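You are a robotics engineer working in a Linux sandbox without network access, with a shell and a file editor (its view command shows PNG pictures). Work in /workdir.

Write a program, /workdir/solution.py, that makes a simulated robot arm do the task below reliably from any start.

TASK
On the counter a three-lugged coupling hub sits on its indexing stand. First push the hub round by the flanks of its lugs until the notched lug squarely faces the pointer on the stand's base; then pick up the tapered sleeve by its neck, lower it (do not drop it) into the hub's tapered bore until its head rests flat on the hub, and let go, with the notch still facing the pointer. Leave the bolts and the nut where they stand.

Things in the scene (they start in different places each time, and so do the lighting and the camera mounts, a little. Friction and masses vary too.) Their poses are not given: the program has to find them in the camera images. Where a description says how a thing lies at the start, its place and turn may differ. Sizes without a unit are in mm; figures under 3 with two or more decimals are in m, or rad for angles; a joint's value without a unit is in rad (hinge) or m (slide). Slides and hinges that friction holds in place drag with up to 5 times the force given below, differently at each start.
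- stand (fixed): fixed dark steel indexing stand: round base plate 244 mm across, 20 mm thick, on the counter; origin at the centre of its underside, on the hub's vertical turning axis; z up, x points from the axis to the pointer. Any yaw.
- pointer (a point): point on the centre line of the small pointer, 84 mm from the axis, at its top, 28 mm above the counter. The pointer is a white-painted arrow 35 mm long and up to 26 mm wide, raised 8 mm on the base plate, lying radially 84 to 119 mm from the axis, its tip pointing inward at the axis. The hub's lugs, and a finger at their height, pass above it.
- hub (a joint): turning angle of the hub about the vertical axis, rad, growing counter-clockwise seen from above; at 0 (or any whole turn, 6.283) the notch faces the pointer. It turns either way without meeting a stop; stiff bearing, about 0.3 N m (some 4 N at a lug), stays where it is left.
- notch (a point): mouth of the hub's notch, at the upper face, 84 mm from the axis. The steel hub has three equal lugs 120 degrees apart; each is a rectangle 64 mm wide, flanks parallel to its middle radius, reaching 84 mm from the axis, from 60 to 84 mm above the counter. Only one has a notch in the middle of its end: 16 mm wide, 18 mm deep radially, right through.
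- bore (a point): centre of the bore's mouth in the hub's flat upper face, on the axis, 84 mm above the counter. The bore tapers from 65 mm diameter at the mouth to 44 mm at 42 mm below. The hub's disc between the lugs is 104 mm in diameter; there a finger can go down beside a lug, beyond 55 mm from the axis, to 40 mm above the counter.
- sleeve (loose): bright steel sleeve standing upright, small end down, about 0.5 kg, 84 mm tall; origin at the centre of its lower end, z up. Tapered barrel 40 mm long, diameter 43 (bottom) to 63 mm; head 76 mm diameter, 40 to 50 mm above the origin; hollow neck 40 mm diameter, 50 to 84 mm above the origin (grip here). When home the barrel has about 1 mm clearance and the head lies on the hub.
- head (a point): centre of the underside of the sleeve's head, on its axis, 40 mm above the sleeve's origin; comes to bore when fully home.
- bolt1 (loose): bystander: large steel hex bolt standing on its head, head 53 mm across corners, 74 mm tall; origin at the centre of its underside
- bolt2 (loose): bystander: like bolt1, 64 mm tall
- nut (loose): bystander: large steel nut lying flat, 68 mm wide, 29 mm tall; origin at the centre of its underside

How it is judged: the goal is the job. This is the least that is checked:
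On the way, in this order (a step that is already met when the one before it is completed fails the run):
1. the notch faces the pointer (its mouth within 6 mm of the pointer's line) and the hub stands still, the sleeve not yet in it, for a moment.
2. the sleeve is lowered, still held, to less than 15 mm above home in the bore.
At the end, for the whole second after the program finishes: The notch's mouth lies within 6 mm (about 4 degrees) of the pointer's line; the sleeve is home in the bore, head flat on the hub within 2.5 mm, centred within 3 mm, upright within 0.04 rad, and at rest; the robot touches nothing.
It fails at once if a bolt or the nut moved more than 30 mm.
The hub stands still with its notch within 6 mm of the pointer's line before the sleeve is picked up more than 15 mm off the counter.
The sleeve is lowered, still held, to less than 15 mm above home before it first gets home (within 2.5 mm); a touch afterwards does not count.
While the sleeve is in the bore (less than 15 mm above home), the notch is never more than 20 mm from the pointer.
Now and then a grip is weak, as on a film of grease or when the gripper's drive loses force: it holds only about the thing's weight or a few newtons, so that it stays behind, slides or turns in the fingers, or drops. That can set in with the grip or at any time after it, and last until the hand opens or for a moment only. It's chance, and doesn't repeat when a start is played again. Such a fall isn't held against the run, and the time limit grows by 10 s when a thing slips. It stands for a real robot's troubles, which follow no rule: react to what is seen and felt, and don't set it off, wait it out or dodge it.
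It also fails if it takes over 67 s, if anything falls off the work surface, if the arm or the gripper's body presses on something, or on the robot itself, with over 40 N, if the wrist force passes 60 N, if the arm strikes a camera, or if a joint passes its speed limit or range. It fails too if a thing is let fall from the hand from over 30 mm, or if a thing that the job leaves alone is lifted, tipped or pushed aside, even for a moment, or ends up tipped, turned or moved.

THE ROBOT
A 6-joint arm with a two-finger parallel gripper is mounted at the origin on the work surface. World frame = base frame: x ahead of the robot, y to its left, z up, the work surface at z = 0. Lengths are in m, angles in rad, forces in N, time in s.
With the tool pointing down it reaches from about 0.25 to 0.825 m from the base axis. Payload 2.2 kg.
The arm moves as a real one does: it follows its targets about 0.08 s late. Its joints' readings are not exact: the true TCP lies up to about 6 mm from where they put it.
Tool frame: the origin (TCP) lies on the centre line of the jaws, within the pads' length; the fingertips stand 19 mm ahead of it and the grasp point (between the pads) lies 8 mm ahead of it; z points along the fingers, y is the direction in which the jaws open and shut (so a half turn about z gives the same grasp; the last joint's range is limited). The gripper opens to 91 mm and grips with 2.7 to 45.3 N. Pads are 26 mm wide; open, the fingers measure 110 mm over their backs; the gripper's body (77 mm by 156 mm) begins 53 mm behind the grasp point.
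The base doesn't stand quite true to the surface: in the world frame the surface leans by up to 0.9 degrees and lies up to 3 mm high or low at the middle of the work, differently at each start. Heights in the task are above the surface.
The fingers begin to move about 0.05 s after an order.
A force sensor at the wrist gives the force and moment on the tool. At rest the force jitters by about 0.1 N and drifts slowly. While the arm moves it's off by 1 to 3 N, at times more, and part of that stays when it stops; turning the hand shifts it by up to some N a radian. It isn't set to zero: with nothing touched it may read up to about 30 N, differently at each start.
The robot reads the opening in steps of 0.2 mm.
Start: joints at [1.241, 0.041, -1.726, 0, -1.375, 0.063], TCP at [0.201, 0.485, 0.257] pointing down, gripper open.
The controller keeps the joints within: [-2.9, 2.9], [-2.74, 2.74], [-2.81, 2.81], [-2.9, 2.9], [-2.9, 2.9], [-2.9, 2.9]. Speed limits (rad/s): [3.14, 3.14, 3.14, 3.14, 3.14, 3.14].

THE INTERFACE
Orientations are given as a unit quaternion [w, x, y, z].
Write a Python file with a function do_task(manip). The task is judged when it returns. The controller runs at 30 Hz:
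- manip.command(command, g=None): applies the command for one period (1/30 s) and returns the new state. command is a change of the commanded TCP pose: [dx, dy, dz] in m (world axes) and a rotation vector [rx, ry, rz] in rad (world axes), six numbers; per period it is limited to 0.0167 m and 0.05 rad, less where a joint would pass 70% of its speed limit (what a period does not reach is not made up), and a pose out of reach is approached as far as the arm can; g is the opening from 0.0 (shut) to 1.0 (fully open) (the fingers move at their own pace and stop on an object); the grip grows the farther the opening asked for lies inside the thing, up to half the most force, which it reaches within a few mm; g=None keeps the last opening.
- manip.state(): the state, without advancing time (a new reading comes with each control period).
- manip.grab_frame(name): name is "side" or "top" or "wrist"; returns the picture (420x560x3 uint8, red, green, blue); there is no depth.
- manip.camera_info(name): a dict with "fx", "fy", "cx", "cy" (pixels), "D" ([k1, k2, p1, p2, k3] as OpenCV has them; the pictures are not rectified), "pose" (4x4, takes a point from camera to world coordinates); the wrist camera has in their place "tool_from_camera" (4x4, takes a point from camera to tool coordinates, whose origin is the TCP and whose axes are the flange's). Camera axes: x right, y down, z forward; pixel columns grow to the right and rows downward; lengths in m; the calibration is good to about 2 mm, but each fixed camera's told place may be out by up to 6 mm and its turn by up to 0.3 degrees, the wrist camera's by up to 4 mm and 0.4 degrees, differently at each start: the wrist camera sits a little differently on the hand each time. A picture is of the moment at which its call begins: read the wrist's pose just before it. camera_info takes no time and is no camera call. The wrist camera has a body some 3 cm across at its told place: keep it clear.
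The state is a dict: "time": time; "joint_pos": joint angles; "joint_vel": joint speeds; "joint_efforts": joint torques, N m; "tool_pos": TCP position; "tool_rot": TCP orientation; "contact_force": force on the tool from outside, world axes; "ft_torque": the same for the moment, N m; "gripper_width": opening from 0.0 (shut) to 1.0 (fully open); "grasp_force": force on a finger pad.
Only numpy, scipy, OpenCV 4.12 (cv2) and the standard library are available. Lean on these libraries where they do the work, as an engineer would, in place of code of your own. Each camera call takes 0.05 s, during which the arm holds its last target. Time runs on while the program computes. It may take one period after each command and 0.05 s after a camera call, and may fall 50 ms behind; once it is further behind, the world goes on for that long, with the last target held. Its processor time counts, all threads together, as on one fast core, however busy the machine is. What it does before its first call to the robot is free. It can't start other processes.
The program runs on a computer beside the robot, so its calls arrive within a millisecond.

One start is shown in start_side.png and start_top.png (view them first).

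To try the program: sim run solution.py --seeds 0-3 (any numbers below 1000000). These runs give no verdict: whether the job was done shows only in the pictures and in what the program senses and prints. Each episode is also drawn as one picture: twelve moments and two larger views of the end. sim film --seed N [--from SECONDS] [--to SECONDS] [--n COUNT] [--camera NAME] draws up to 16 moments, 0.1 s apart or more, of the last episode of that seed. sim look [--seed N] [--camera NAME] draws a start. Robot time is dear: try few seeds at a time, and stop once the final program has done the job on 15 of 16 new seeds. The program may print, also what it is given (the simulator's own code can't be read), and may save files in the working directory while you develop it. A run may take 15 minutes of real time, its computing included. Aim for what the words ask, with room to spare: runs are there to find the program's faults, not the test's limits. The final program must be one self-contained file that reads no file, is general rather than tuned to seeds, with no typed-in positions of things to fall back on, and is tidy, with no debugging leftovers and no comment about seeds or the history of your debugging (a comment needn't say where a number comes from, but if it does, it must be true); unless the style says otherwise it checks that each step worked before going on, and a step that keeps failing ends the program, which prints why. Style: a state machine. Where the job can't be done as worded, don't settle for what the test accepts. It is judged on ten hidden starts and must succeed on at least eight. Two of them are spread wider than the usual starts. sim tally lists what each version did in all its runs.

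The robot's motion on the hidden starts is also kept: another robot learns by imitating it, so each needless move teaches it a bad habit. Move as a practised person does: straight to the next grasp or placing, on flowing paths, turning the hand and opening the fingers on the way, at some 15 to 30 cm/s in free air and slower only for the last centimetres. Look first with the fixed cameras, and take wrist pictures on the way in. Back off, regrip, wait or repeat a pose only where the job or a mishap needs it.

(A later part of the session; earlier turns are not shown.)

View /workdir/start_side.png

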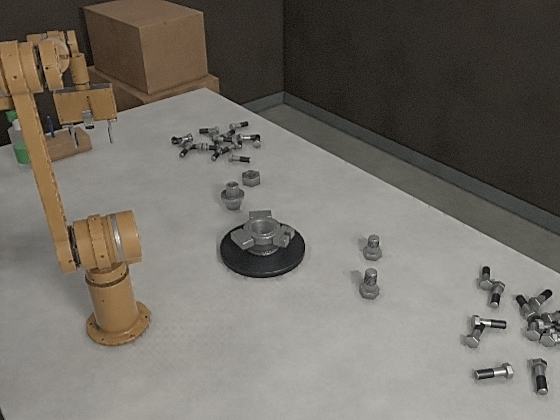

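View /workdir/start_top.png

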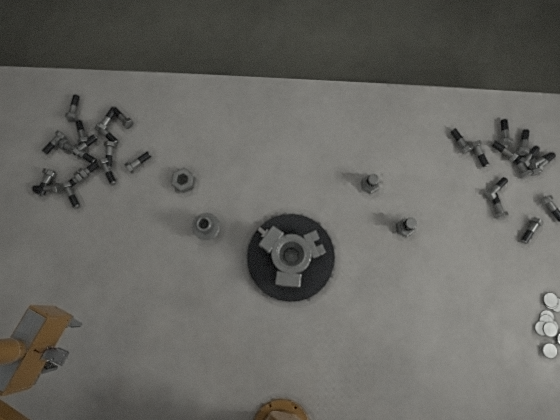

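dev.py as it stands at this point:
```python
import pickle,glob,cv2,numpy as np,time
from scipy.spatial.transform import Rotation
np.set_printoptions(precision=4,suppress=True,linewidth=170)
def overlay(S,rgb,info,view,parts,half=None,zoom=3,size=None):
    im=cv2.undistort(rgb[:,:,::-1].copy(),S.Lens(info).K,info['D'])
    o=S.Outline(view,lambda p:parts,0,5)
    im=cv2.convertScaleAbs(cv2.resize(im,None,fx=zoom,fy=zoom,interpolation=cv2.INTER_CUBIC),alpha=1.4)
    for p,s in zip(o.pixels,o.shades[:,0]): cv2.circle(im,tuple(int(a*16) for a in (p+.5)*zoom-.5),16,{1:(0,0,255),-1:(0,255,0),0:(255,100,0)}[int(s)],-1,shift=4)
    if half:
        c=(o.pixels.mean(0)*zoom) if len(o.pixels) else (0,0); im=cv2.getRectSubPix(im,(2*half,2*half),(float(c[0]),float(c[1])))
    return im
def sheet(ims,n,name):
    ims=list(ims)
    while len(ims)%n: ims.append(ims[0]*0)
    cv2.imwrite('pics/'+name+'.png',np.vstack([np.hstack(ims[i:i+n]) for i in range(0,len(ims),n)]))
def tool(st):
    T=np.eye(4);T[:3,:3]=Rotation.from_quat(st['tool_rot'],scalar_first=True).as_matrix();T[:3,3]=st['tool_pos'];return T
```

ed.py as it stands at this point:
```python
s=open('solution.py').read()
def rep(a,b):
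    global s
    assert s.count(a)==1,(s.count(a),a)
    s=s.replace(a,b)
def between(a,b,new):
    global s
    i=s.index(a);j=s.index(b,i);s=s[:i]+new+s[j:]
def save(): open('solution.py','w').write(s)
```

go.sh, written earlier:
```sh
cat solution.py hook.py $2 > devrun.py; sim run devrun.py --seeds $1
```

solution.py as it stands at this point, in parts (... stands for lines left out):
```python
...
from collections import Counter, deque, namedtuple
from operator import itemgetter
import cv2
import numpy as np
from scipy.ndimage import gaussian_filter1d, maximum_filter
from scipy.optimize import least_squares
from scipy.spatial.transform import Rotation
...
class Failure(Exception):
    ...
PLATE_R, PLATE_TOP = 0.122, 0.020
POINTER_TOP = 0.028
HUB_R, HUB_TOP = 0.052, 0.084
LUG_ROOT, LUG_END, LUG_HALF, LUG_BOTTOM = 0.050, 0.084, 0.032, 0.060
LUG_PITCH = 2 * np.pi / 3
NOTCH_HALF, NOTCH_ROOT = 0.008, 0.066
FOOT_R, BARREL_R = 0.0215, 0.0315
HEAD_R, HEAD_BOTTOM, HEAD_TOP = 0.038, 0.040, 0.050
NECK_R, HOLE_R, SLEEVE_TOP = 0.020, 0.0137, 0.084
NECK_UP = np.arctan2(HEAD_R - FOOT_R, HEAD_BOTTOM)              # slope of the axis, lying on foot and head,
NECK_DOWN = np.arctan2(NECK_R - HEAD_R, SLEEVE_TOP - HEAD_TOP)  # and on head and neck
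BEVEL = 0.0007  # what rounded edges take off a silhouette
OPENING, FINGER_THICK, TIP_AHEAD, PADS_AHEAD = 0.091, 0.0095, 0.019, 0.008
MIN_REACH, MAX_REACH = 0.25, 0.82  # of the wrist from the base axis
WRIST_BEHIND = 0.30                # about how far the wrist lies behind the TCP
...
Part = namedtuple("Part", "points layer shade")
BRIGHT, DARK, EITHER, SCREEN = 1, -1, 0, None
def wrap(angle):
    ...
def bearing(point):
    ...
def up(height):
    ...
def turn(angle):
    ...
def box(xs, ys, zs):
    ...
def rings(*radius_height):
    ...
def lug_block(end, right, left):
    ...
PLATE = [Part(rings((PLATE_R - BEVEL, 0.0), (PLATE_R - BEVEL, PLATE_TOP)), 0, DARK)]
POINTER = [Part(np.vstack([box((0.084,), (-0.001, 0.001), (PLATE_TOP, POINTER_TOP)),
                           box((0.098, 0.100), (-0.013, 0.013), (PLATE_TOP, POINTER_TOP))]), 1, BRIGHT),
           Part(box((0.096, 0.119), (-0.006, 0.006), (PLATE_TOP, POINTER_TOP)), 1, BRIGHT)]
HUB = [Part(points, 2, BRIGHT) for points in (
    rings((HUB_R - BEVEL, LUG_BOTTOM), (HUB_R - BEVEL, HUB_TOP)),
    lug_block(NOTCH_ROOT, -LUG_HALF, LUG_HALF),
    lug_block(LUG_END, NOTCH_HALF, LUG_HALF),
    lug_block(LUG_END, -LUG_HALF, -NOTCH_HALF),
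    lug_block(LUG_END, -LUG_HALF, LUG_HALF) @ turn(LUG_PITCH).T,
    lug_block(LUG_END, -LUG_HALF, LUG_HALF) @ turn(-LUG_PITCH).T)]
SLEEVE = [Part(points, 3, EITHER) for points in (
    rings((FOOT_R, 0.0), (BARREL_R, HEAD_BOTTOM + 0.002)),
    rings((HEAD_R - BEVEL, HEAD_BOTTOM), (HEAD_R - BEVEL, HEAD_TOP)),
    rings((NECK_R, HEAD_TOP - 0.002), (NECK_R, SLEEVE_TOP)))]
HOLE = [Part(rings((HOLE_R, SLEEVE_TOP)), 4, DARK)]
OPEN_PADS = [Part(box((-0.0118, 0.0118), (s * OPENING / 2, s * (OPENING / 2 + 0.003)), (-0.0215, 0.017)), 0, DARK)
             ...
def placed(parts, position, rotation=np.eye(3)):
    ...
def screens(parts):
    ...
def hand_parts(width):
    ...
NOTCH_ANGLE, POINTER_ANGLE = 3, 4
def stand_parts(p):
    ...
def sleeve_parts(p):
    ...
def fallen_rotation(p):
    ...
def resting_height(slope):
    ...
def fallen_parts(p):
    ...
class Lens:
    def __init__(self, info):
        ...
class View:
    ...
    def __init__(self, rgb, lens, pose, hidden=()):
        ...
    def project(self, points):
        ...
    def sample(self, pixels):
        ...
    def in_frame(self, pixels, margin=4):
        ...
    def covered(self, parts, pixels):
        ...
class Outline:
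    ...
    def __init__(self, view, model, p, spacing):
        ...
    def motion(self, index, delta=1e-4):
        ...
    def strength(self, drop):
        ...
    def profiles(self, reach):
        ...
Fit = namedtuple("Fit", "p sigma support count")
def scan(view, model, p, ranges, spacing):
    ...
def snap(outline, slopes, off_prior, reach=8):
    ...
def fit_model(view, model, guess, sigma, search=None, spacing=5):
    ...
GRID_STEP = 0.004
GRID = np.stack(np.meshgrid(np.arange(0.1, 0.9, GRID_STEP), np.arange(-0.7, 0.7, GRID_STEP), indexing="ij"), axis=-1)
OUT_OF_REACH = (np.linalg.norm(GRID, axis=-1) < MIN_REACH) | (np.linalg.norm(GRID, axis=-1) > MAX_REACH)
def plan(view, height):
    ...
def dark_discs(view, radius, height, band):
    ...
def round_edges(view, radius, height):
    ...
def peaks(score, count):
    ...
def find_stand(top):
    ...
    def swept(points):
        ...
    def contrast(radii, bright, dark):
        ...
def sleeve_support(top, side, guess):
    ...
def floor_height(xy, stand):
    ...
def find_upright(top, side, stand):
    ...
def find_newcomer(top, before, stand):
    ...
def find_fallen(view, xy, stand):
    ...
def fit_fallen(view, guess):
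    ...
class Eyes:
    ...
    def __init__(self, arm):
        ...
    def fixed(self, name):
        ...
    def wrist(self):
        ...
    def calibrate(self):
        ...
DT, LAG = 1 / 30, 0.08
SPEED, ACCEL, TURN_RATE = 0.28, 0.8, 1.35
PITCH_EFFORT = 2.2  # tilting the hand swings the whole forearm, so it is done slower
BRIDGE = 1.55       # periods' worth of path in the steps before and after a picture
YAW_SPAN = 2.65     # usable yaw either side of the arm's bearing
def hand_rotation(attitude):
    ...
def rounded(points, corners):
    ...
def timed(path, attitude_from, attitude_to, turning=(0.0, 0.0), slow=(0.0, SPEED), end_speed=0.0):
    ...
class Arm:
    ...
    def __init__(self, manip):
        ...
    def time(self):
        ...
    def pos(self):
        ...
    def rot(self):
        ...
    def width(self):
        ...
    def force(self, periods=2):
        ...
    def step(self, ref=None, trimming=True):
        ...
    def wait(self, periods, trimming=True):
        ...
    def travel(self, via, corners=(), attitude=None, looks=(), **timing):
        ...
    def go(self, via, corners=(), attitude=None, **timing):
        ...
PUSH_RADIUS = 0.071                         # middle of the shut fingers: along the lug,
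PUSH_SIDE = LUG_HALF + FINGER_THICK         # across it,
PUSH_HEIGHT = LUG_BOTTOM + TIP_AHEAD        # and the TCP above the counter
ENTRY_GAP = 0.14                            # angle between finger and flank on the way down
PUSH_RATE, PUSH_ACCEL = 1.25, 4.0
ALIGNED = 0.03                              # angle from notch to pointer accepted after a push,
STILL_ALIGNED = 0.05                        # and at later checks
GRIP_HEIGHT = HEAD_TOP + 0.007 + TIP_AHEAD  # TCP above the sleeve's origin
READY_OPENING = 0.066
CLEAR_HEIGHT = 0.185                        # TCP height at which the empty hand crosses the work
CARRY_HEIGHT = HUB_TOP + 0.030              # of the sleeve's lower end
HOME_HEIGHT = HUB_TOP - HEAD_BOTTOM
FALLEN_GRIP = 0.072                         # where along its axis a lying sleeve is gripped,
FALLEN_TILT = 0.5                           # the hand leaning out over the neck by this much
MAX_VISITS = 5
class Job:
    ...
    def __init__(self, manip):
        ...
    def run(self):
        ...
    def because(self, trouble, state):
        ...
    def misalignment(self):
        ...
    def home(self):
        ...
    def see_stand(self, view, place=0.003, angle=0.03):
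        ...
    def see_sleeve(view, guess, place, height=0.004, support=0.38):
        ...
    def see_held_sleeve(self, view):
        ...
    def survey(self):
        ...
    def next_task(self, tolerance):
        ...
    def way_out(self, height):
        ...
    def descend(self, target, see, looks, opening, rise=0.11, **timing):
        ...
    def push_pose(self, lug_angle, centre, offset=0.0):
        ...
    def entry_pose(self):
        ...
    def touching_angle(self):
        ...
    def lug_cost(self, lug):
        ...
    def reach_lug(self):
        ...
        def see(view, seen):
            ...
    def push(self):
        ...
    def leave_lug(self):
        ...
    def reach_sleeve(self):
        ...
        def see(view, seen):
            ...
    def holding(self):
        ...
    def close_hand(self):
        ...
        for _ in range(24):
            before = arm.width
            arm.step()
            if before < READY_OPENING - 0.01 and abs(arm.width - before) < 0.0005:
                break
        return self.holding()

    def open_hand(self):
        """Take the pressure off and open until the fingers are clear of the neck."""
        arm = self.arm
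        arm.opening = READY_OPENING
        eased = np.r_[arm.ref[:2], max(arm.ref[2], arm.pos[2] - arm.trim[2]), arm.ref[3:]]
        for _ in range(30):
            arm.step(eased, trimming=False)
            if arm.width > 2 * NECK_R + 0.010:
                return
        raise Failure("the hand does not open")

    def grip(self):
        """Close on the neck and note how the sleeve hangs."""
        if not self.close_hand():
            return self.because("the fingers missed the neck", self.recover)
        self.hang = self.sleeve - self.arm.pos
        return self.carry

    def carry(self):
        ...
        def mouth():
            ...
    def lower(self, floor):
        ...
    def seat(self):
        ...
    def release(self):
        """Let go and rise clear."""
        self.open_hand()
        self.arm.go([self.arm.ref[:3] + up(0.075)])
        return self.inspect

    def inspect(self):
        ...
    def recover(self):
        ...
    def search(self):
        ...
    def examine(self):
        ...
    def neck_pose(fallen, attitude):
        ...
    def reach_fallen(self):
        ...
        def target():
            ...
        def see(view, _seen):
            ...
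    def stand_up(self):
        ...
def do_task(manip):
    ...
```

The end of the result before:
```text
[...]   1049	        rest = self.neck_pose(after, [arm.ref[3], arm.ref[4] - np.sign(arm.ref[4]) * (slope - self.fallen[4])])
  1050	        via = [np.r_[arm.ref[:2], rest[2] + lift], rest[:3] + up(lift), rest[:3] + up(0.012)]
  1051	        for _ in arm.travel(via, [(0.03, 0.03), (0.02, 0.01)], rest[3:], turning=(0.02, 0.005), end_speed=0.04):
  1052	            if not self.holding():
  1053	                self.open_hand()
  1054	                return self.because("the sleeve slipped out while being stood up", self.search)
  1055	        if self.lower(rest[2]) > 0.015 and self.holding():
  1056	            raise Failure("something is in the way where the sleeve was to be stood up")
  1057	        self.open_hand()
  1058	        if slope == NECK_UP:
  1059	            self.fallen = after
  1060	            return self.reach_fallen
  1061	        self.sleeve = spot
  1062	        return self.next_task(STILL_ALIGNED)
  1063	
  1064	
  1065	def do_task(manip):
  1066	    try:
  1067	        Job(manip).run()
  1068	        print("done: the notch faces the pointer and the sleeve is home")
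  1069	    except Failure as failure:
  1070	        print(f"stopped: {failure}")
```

```bash
cd /workdir && cat hook.py t10.py; ls -t data | head -5; sim tally | tail -30
```

```text

# ---- development recorder
import pickle as _pk, time as _tm, os as _os
_rec={'log':[],'frames':[],'fits':[],'out':[]}
class _M:
    def __init__(s,m): s.m=m
    def state(s): return s.m.state()
    def camera_info(s,n): return s.m.camera_info(n)
    def grab_frame(s,n):
        st=s.m.state();im=s.m.grab_frame(n);_rec['frames'].append((n,st,im,s.m.camera_info(n)));return im
    def command(s,c,g=None):
        g=_tamper(g)
        st=s.m.command(c,g);_rec['log'].append((st,_job.arm.ref.copy(),_job.arm.trim.copy(),g));return st
def _tamper(g): return g
_fm=fit_model
def fit_model(view,model,guess,*a,**k):
    t=_tm.process_time();f=_fm(view,model,guess,*a,**k)
    _rec['fits'].append((len(_rec['frames'])-1,view.P,[tuple(p) for p in view.hidden],[tuple(p) for p in model(f.p)],np.array(guess),tuple(f),_tm.process_time()-t));return f
_pr=print
def print(*a):
    _rec['out'].append(' '.join(map(str,a)));_pr(*a)
_J=Job
class Job(_J):
    def __init__(s,m):
        global _job;_job=s;super().__init__(m)
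_do=do_task
def do_task(m):
    np.set_printoptions(precision=4,suppress=True)
    try:_do(_M(m))
    finally:
        n='%d'%(_tm.time()*1000%1e8);_pr('rec',n)
        pass
        _pk.dump(_rec,open('/workdir/data/r_%s.pkl'%n,'wb'))
import sys
from dev import *
for n in sys.argv[1:]:
  r=pickle.load(open('data/r_%s.pkl'%n,'rb'));L=r['log']
  t=np.array([l[0]['time'] for l in L]);F=np.array([l[0]['contact_force'] for l in L]);F-=F[0];Q=np.array([l[0]['joint_pos'] for l in L]);V=np.array([l[0]['joint_vel'] for l in L])
  st=[(float(o.split()[0]),o.split()[2]) for o in r['out'] if ' s  ' in o]+[(99,'')]
  print(n,' '.join('%s:%.0f'%(a[1],np.linalg.norm(F[m],axis=1).max()) for a,b in zip(st,st[1:]) for m in [(t>a[0]+.05)&(t<=b[0]+.05)] if m.any()),'| qmax',np.abs(Q).max(0).round(2),'vmax',np.abs(V).max(0).round(1))
r_18010358.pkl
r_17756269.pkl
r_17741668.pkl
sb_7431334475.pkl
sb_7430682592.pkl
versions 1-9: 24 runs
version 10, devdrop_9.py: 1 runs, on seeds 9; peak wrist force 37 N, highest fall 0 mm, largest shift of a thing to be left alone 0 mm
version 11, devdrop_8.py: 1 runs, on seeds 8; peak wrist force 24 N, highest fall 74 mm, largest shift of a thing to be left alone 0 mm
version 12, devrun.py: 1 runs, on seeds 9; peak wrist force 25 N, highest fall 0 mm, largest shift of a thing to be left alone 0 mm
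version 13, devdrop_10.py: 1 runs, on seeds 10; peak wrist force 19 N, highest fall 31 mm, largest shift of a thing to be left alone 0 mm
version 14, devdrop_11.py: 1 runs, on seeds 11; peak wrist force 11 N, highest fall 87 mm, largest shift of a thing to be left alone 0 mm
version 15, devrun.py: 4 runs, on seeds 20-23; peak wrist force 28 N, highest fall 0 mm, largest shift of a thing to be left alone 0 mm
version 16, probe.py: 28 runs, on seeds 20,22,30-55; peak wrist force 0 N, highest fall 0 mm, largest shift of a thing to be left alone 0 mm
version 17, solution.py: 5 runs, on seeds 20,100-103; peak wrist force 26 N, highest fall 0 mm, largest shift of a thing to be left alone 0 mm
version 18, devdrop_13.py: 1 runs, on seeds 13; peak wrist force 21 N, highest fall 30 mm, largest shift of a thing to be left alone 0 mm
version 19, devdrop_12.py: 1 runs, on seeds 12; peak wrist force 17 N, highest fall 68 mm, largest shift of a thing to be left alone 0 mm
version 20, solution.py as it stands: 8 runs, on seeds 200-207; peak wrist force 42 N, highest fall 0 mm, largest shift of a thing to be left alone 0 mm
version 21, devrun.py: 1 runs, on seeds 201; peak wrist force 47 N, highest fall 0 mm, largest shift of a thing to be left alone 0 mm
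```

```bash
cd /workdir && python3 - <<'E'
from dev import *
r=pickle.load(open('data/r_18010358.pkl','rb'));L=r['log']
print('\n'.join(r['out']))
st={o.split()[2]:float(o.split()[0]) for o in r['out'] if ' s  ' in o}
np.set_printoptions(precision=1,suppress=True)
F0=L[0][0]['contact_force']
for s,ref,trim,g in L:
    t=s['time']
    if st['grip']-.5<t<st['carry']+.3 or st['release']-.3<t<st['release']+.8:
        print('%.2f z %.1f ref %.1f w %.1f g %.1f'%(t,s['tool_pos'][2]*1e3,ref[2]*1e3,s['gripper_width']*91,g*91),np.array(s['contact_force'])-F0,'%.1f'%s['grasp_force'])
E
```

```text
  0.0 s  survey
  0.0 s  reach_lug
  2.7 s  push
  5.4 s  reach_sleeve
  7.9 s  grip
  8.2 s  carry
 10.4 s  seat
         landed -1.7 mm from the expected height
 11.3 s  release
 12.2 s  inspect
         notch -0.1 mm from the pointer, sleeve seen 1.3 mm off centre
done: the notch faces the pointer and the sleeve is home
7.42 z 133.7 ref 120.7 w 66.1 g 66.0 [-0.6 -1.5 -1.4] 0.0
7.45 z 128.6 ref 113.2 w 66.1 g 66.0 [-1.   0.4  2.1] 0.0
7.48 z 122.7 ref 106.7 w 66.1 g 66.0 [-2.2 -0.1 -0.1] 0.0
7.52 z 117.3 ref 101.2 w 66.1 g 66.0 [-0.5  0.   0.6] 0.0
7.55 z 112.1 ref 96.7 w 66.1 g 66.0 [0.2 0.1 0.9] 0.0
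7.58 z 107.0 ref 92.7 w 66.1 g 66.0 [ 0.5 -0.6  0.2] 0.0
7.62 z 102.0 ref 88.9 w 66.1 g 66.0 [ 0.6 -1.  -0.2] 0.0
7.65 z 97.2 ref 85.1 w 66.1 g 66.0 [ 0.3  0.1 -0.4] 0.0
7.68 z 92.5 ref 81.4 w 66.1 g 66.0 [-0.5  0.1 -0.4] 0.0
7.72 z 87.8 ref 77.7 w 66.1 g 66.0 [-0.9  0.5  0.5] 0.0
7.75 z 83.3 ref 74.2 w 66.1 g 66.0 [-1.   0.4  0.7] 0.0
7.78 z 78.9 ref 71.3 w 66.1 g 66.0 [-0.1 -0.7  0.6] 0.0
7.82 z 74.7 ref 69.4 w 66.1 g 66.0 [-0.7  0.2  0.3] 0.0
7.85 z 71.2 ref 68.5 w 66.1 g 66.0 [-1.5 -0.5 -0.8] 0.0
7.88 z 68.5 ref 67.7 w 66.1 g 66.0 [-0.5 -0.1 -0.1] 0.0
7.92 z 66.8 ref 67.7 w 66.1 g 30.0 [-0.5  0.7  6.3] 4.1
7.95 z 66.6 ref 67.7 w 65.5 g 30.0 [1.3 0.5 5.9] 3.1
7.98 z 66.7 ref 67.7 w 63.6 g 30.0 [1.4 0.7 6.6] 3.0
8.02 z 66.7 ref 67.7 w 60.9 g 30.0 [1.7 0.3 6.5] 3.3
8.05 z 66.7 ref 67.7 w 57.6 g 30.0 [1.7 0.5 6. ] 2.9
8.08 z 66.7 ref 67.7 w 54.1 g 30.0 [1.8 0.  5.7] 2.9
8.12 z 66.7 ref 67.7 w 50.5 g 30.0 [-1.4 -0.1  9.2] 4.6
8.15 z 66.7 ref 67.7 w 46.8 g 30.0 [-5.3  1.  11.6] 6.0
8.18 z 66.7 ref 67.7 w 43.2 g 30.0 [-4.3 -0.1 11.3] 5.9
8.22 z 66.7 ref 67.7 w 39.5 g 30.0 [-2.3 -0.1 10.8] 5.9
8.25 z 66.7 ref 67.7 w 39.2 g 30.0 [-1.1  0.2  9.6] 22.8
8.28 z 66.7 ref 68.6 w 39.2 g 30.0 [-1.4  0.2 10.1] 22.9
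8.32 z 66.7 ref 69.6 w 39.2 g 30.0 [-1.5  0.1 10.1] 22.9
8.35 z 66.8 ref 71.6 w 39.2 g 30.0 [-0.6 -0.2  6.5] 22.6
8.38 z 66.8 ref 74.7 w 39.2 g 30.0 [ 0.9 -0.5 -1.7] 22.6
8.42 z 67.2 ref 78.6 w 39.2 g 30.0 [ 1.  -0.2 -5. ] 22.6
8.45 z 68.6 ref 83.4 w 39.2 g 30.0 [ 0.   0.2 -4.6] 22.6
8.48 z 71.2 ref 89.1 w 39.2 g 30.0 [-1.1 -0.3 -5. ] 22.6
11.02 z 117.6 ref 116.5 w 39.2 g 30.0 [-0.9 -0.4 -3.5] 22.6
11.05 z 116.9 ref 115.9 w 39.2 g 30.0 [-0.7 -0.3 -3.5] 22.6
11.08 z 116.4 ref 115.3 w 39.2 g 30.0 [-0.6 -0.6 -3.4] 22.6
11.12 z 115.9 ref 114.7 w 39.2 g 30.0 [-0.3 -0.2 -4. ] 22.6
11.15 z 115.4 ref 114.1 w 39.2 g 30.0 [-0.1  0.3 -3.7] 22.6
11.18 z 114.8 ref 113.5 w 39.2 g 30.0 [-0.3  0.3 -3.9] 22.6
11.22 z 114.3 ref 112.9 w 39.2 g 30.0 [-0.3  0.3 -3.8] 22.6
11.25 z 113.7 ref 112.3 w 39.2 g 30.0 [-0.1  0.2 -4. ] 22.6
11.28 z 113.1 ref 111.7 w 39.2 g 30.0 [-0.7 -0.1 -3.5] 22.6
11.32 z 112.8 ref 111.1 w 39.2 g 30.0 [-2.6 -0.   4.8] 24.6
11.35 z 112.7 ref 110.5 w 39.2 g 30.0 [-4.8  0.2 10. ] 26.2
11.38 z 112.7 ref 113.5 w 39.2 g 66.0 [-5.5  0.4 11.5] 26.8
11.42 z 112.7 ref 113.5 w 39.5 g 66.0 [-6.9  0.5 12.4] 9.8
11.45 z 112.7 ref 113.5 w 41.4 g 66.0 [-5.6  1.2 11.7] 5.7
11.48 z 112.8 ref 113.5 w 44.2 g 66.0 [-16.7   1.3  23.3] 11.2
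11.52 z 112.9 ref 113.5 w 47.5 g 66.0 [-24.8   2.7  32.3] 15.6
11.55 z 113.0 ref 113.5 w 50.8 g 66.0 [-31.3   2.3  37.3] 18.2
11.58 z 113.3 ref 114.5 w 54.4 g 66.0 [-37.8   1.5  41. ] 20.0
11.62 z 113.3 ref 115.4 w 58.1 g 66.0 [-12.5  -0.5  18.2] 9.0
11.65 z 113.3 ref 117.3 w 61.7 g 66.0 [-10.1  -0.8  15.1] 7.3
11.68 z 113.3 ref 120.2 w 63.8 g 66.0 [-10.6  -0.5  14.5] 7.1
11.72 z 113.4 ref 123.9 w 64.8 g 66.0 [-2.5 -0.2  2.1] 1.4
11.75 z 114.1 ref 128.5 w 65.4 g 66.0 [-0.6 -0.4 -0.6] 0.0
11.78 z 116.4 ref 133.9 w 65.7 g 66.0 [ 1.  -0.1 -0.8] 0.0
11.82 z 120.6 ref 140.1 w 65.9 g 66.0 [-1.2  0.2  1. ] 0.0
11.85 z 126.4 ref 147.2 w 65.9 g 66.0 [-1.5  1.6  1.1] 0.0
11.88 z 133.4 ref 154.9 w 65.9 g 66.0 [0.1 1.5 0.4] 0.0
11.92 z 141.2 ref 161.9 w 66.1 g 66.0 [ 0.3 -0.6  0.9] 0.0
11.95 z 149.4 ref 168.2 w 66.1 g 66.0 [ 0.1 -0.2 -0. ] 0.0
11.98 z 157.4 ref 173.6 w 66.1 g 66.0 [ 0.7 -0.9  0.8] 0.0
12.02 z 164.7 ref 178.1 w 66.1 g 66.0 [0.1 0.2 0.4] 0.0
12.05 z 171.2 ref 181.8 w 66.1 g 66.0 [ 1.   1.4 -0.2] 0.0
12.08 z 176.5 ref 184.7 w 66.1 g 66.0 [0.8 0.9 0.1] 0.0
```

```bash
cd /workdir && python3 - <<'E'
from ed import *
rep("HEAD_TOP + 0.007 + TIP_AHEAD","HEAD_TOP + 0.010 + TIP_AHEAD")
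between("    def open_hand(self):","    def grip(self):",'''    def open_hand(self):
        """Take the pressure off and open, drawing back once the fingers part lest their tips scrape on the head."""
        arm = self.arm
        arm.opening, shut = READY_OPENING, arm.width
        ref = np.r_[arm.ref[:2], max(arm.ref[2], arm.pos[2] - arm.trim[2]), arm.ref[3:]]
        for _ in range(30):
            if arm.width > shut + 0.0001:
                ref[:3] -= arm.rot.apply(up(0.002))
            arm.step(ref, trimming=False)
            if arm.width > 2 * NECK_R + 0.010:
                return
        raise Failure("the hand does not open")

''')
rep("self.arm.ref[:3] + up(0.075)","self.arm.ref[:3] + up(0.065)")
save()
E
awk 'length>120' solution.py; sh go.sh 201 | tail -22
```

```text
seed 201: ran (13.5 s, 0.07 s of it while the program computed)
  peaks (forces smoothed over 0.04 s; joint_speed as a share of its limit): {'wrist_N': 23.87, 'joint_speed': 0.48}
  printed:
      0.0 s  survey
      0.0 s  reach_lug
      2.7 s  push
      5.4 s  reach_sleeve
      7.9 s  grip
      8.2 s  carry
     10.4 s  seat
             landed -1.7 mm from the expected height
     11.3 s  release
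     12.2 s  inspect
             notch -0.3 mm from the pointer, sleeve seen 1.6 mm off centre
    done: the notch faces the pointer and the sleeve is home
    rec 18154655
seed 201 drawn, picture: /workdir/pics/film_78_201.png
1 run
```

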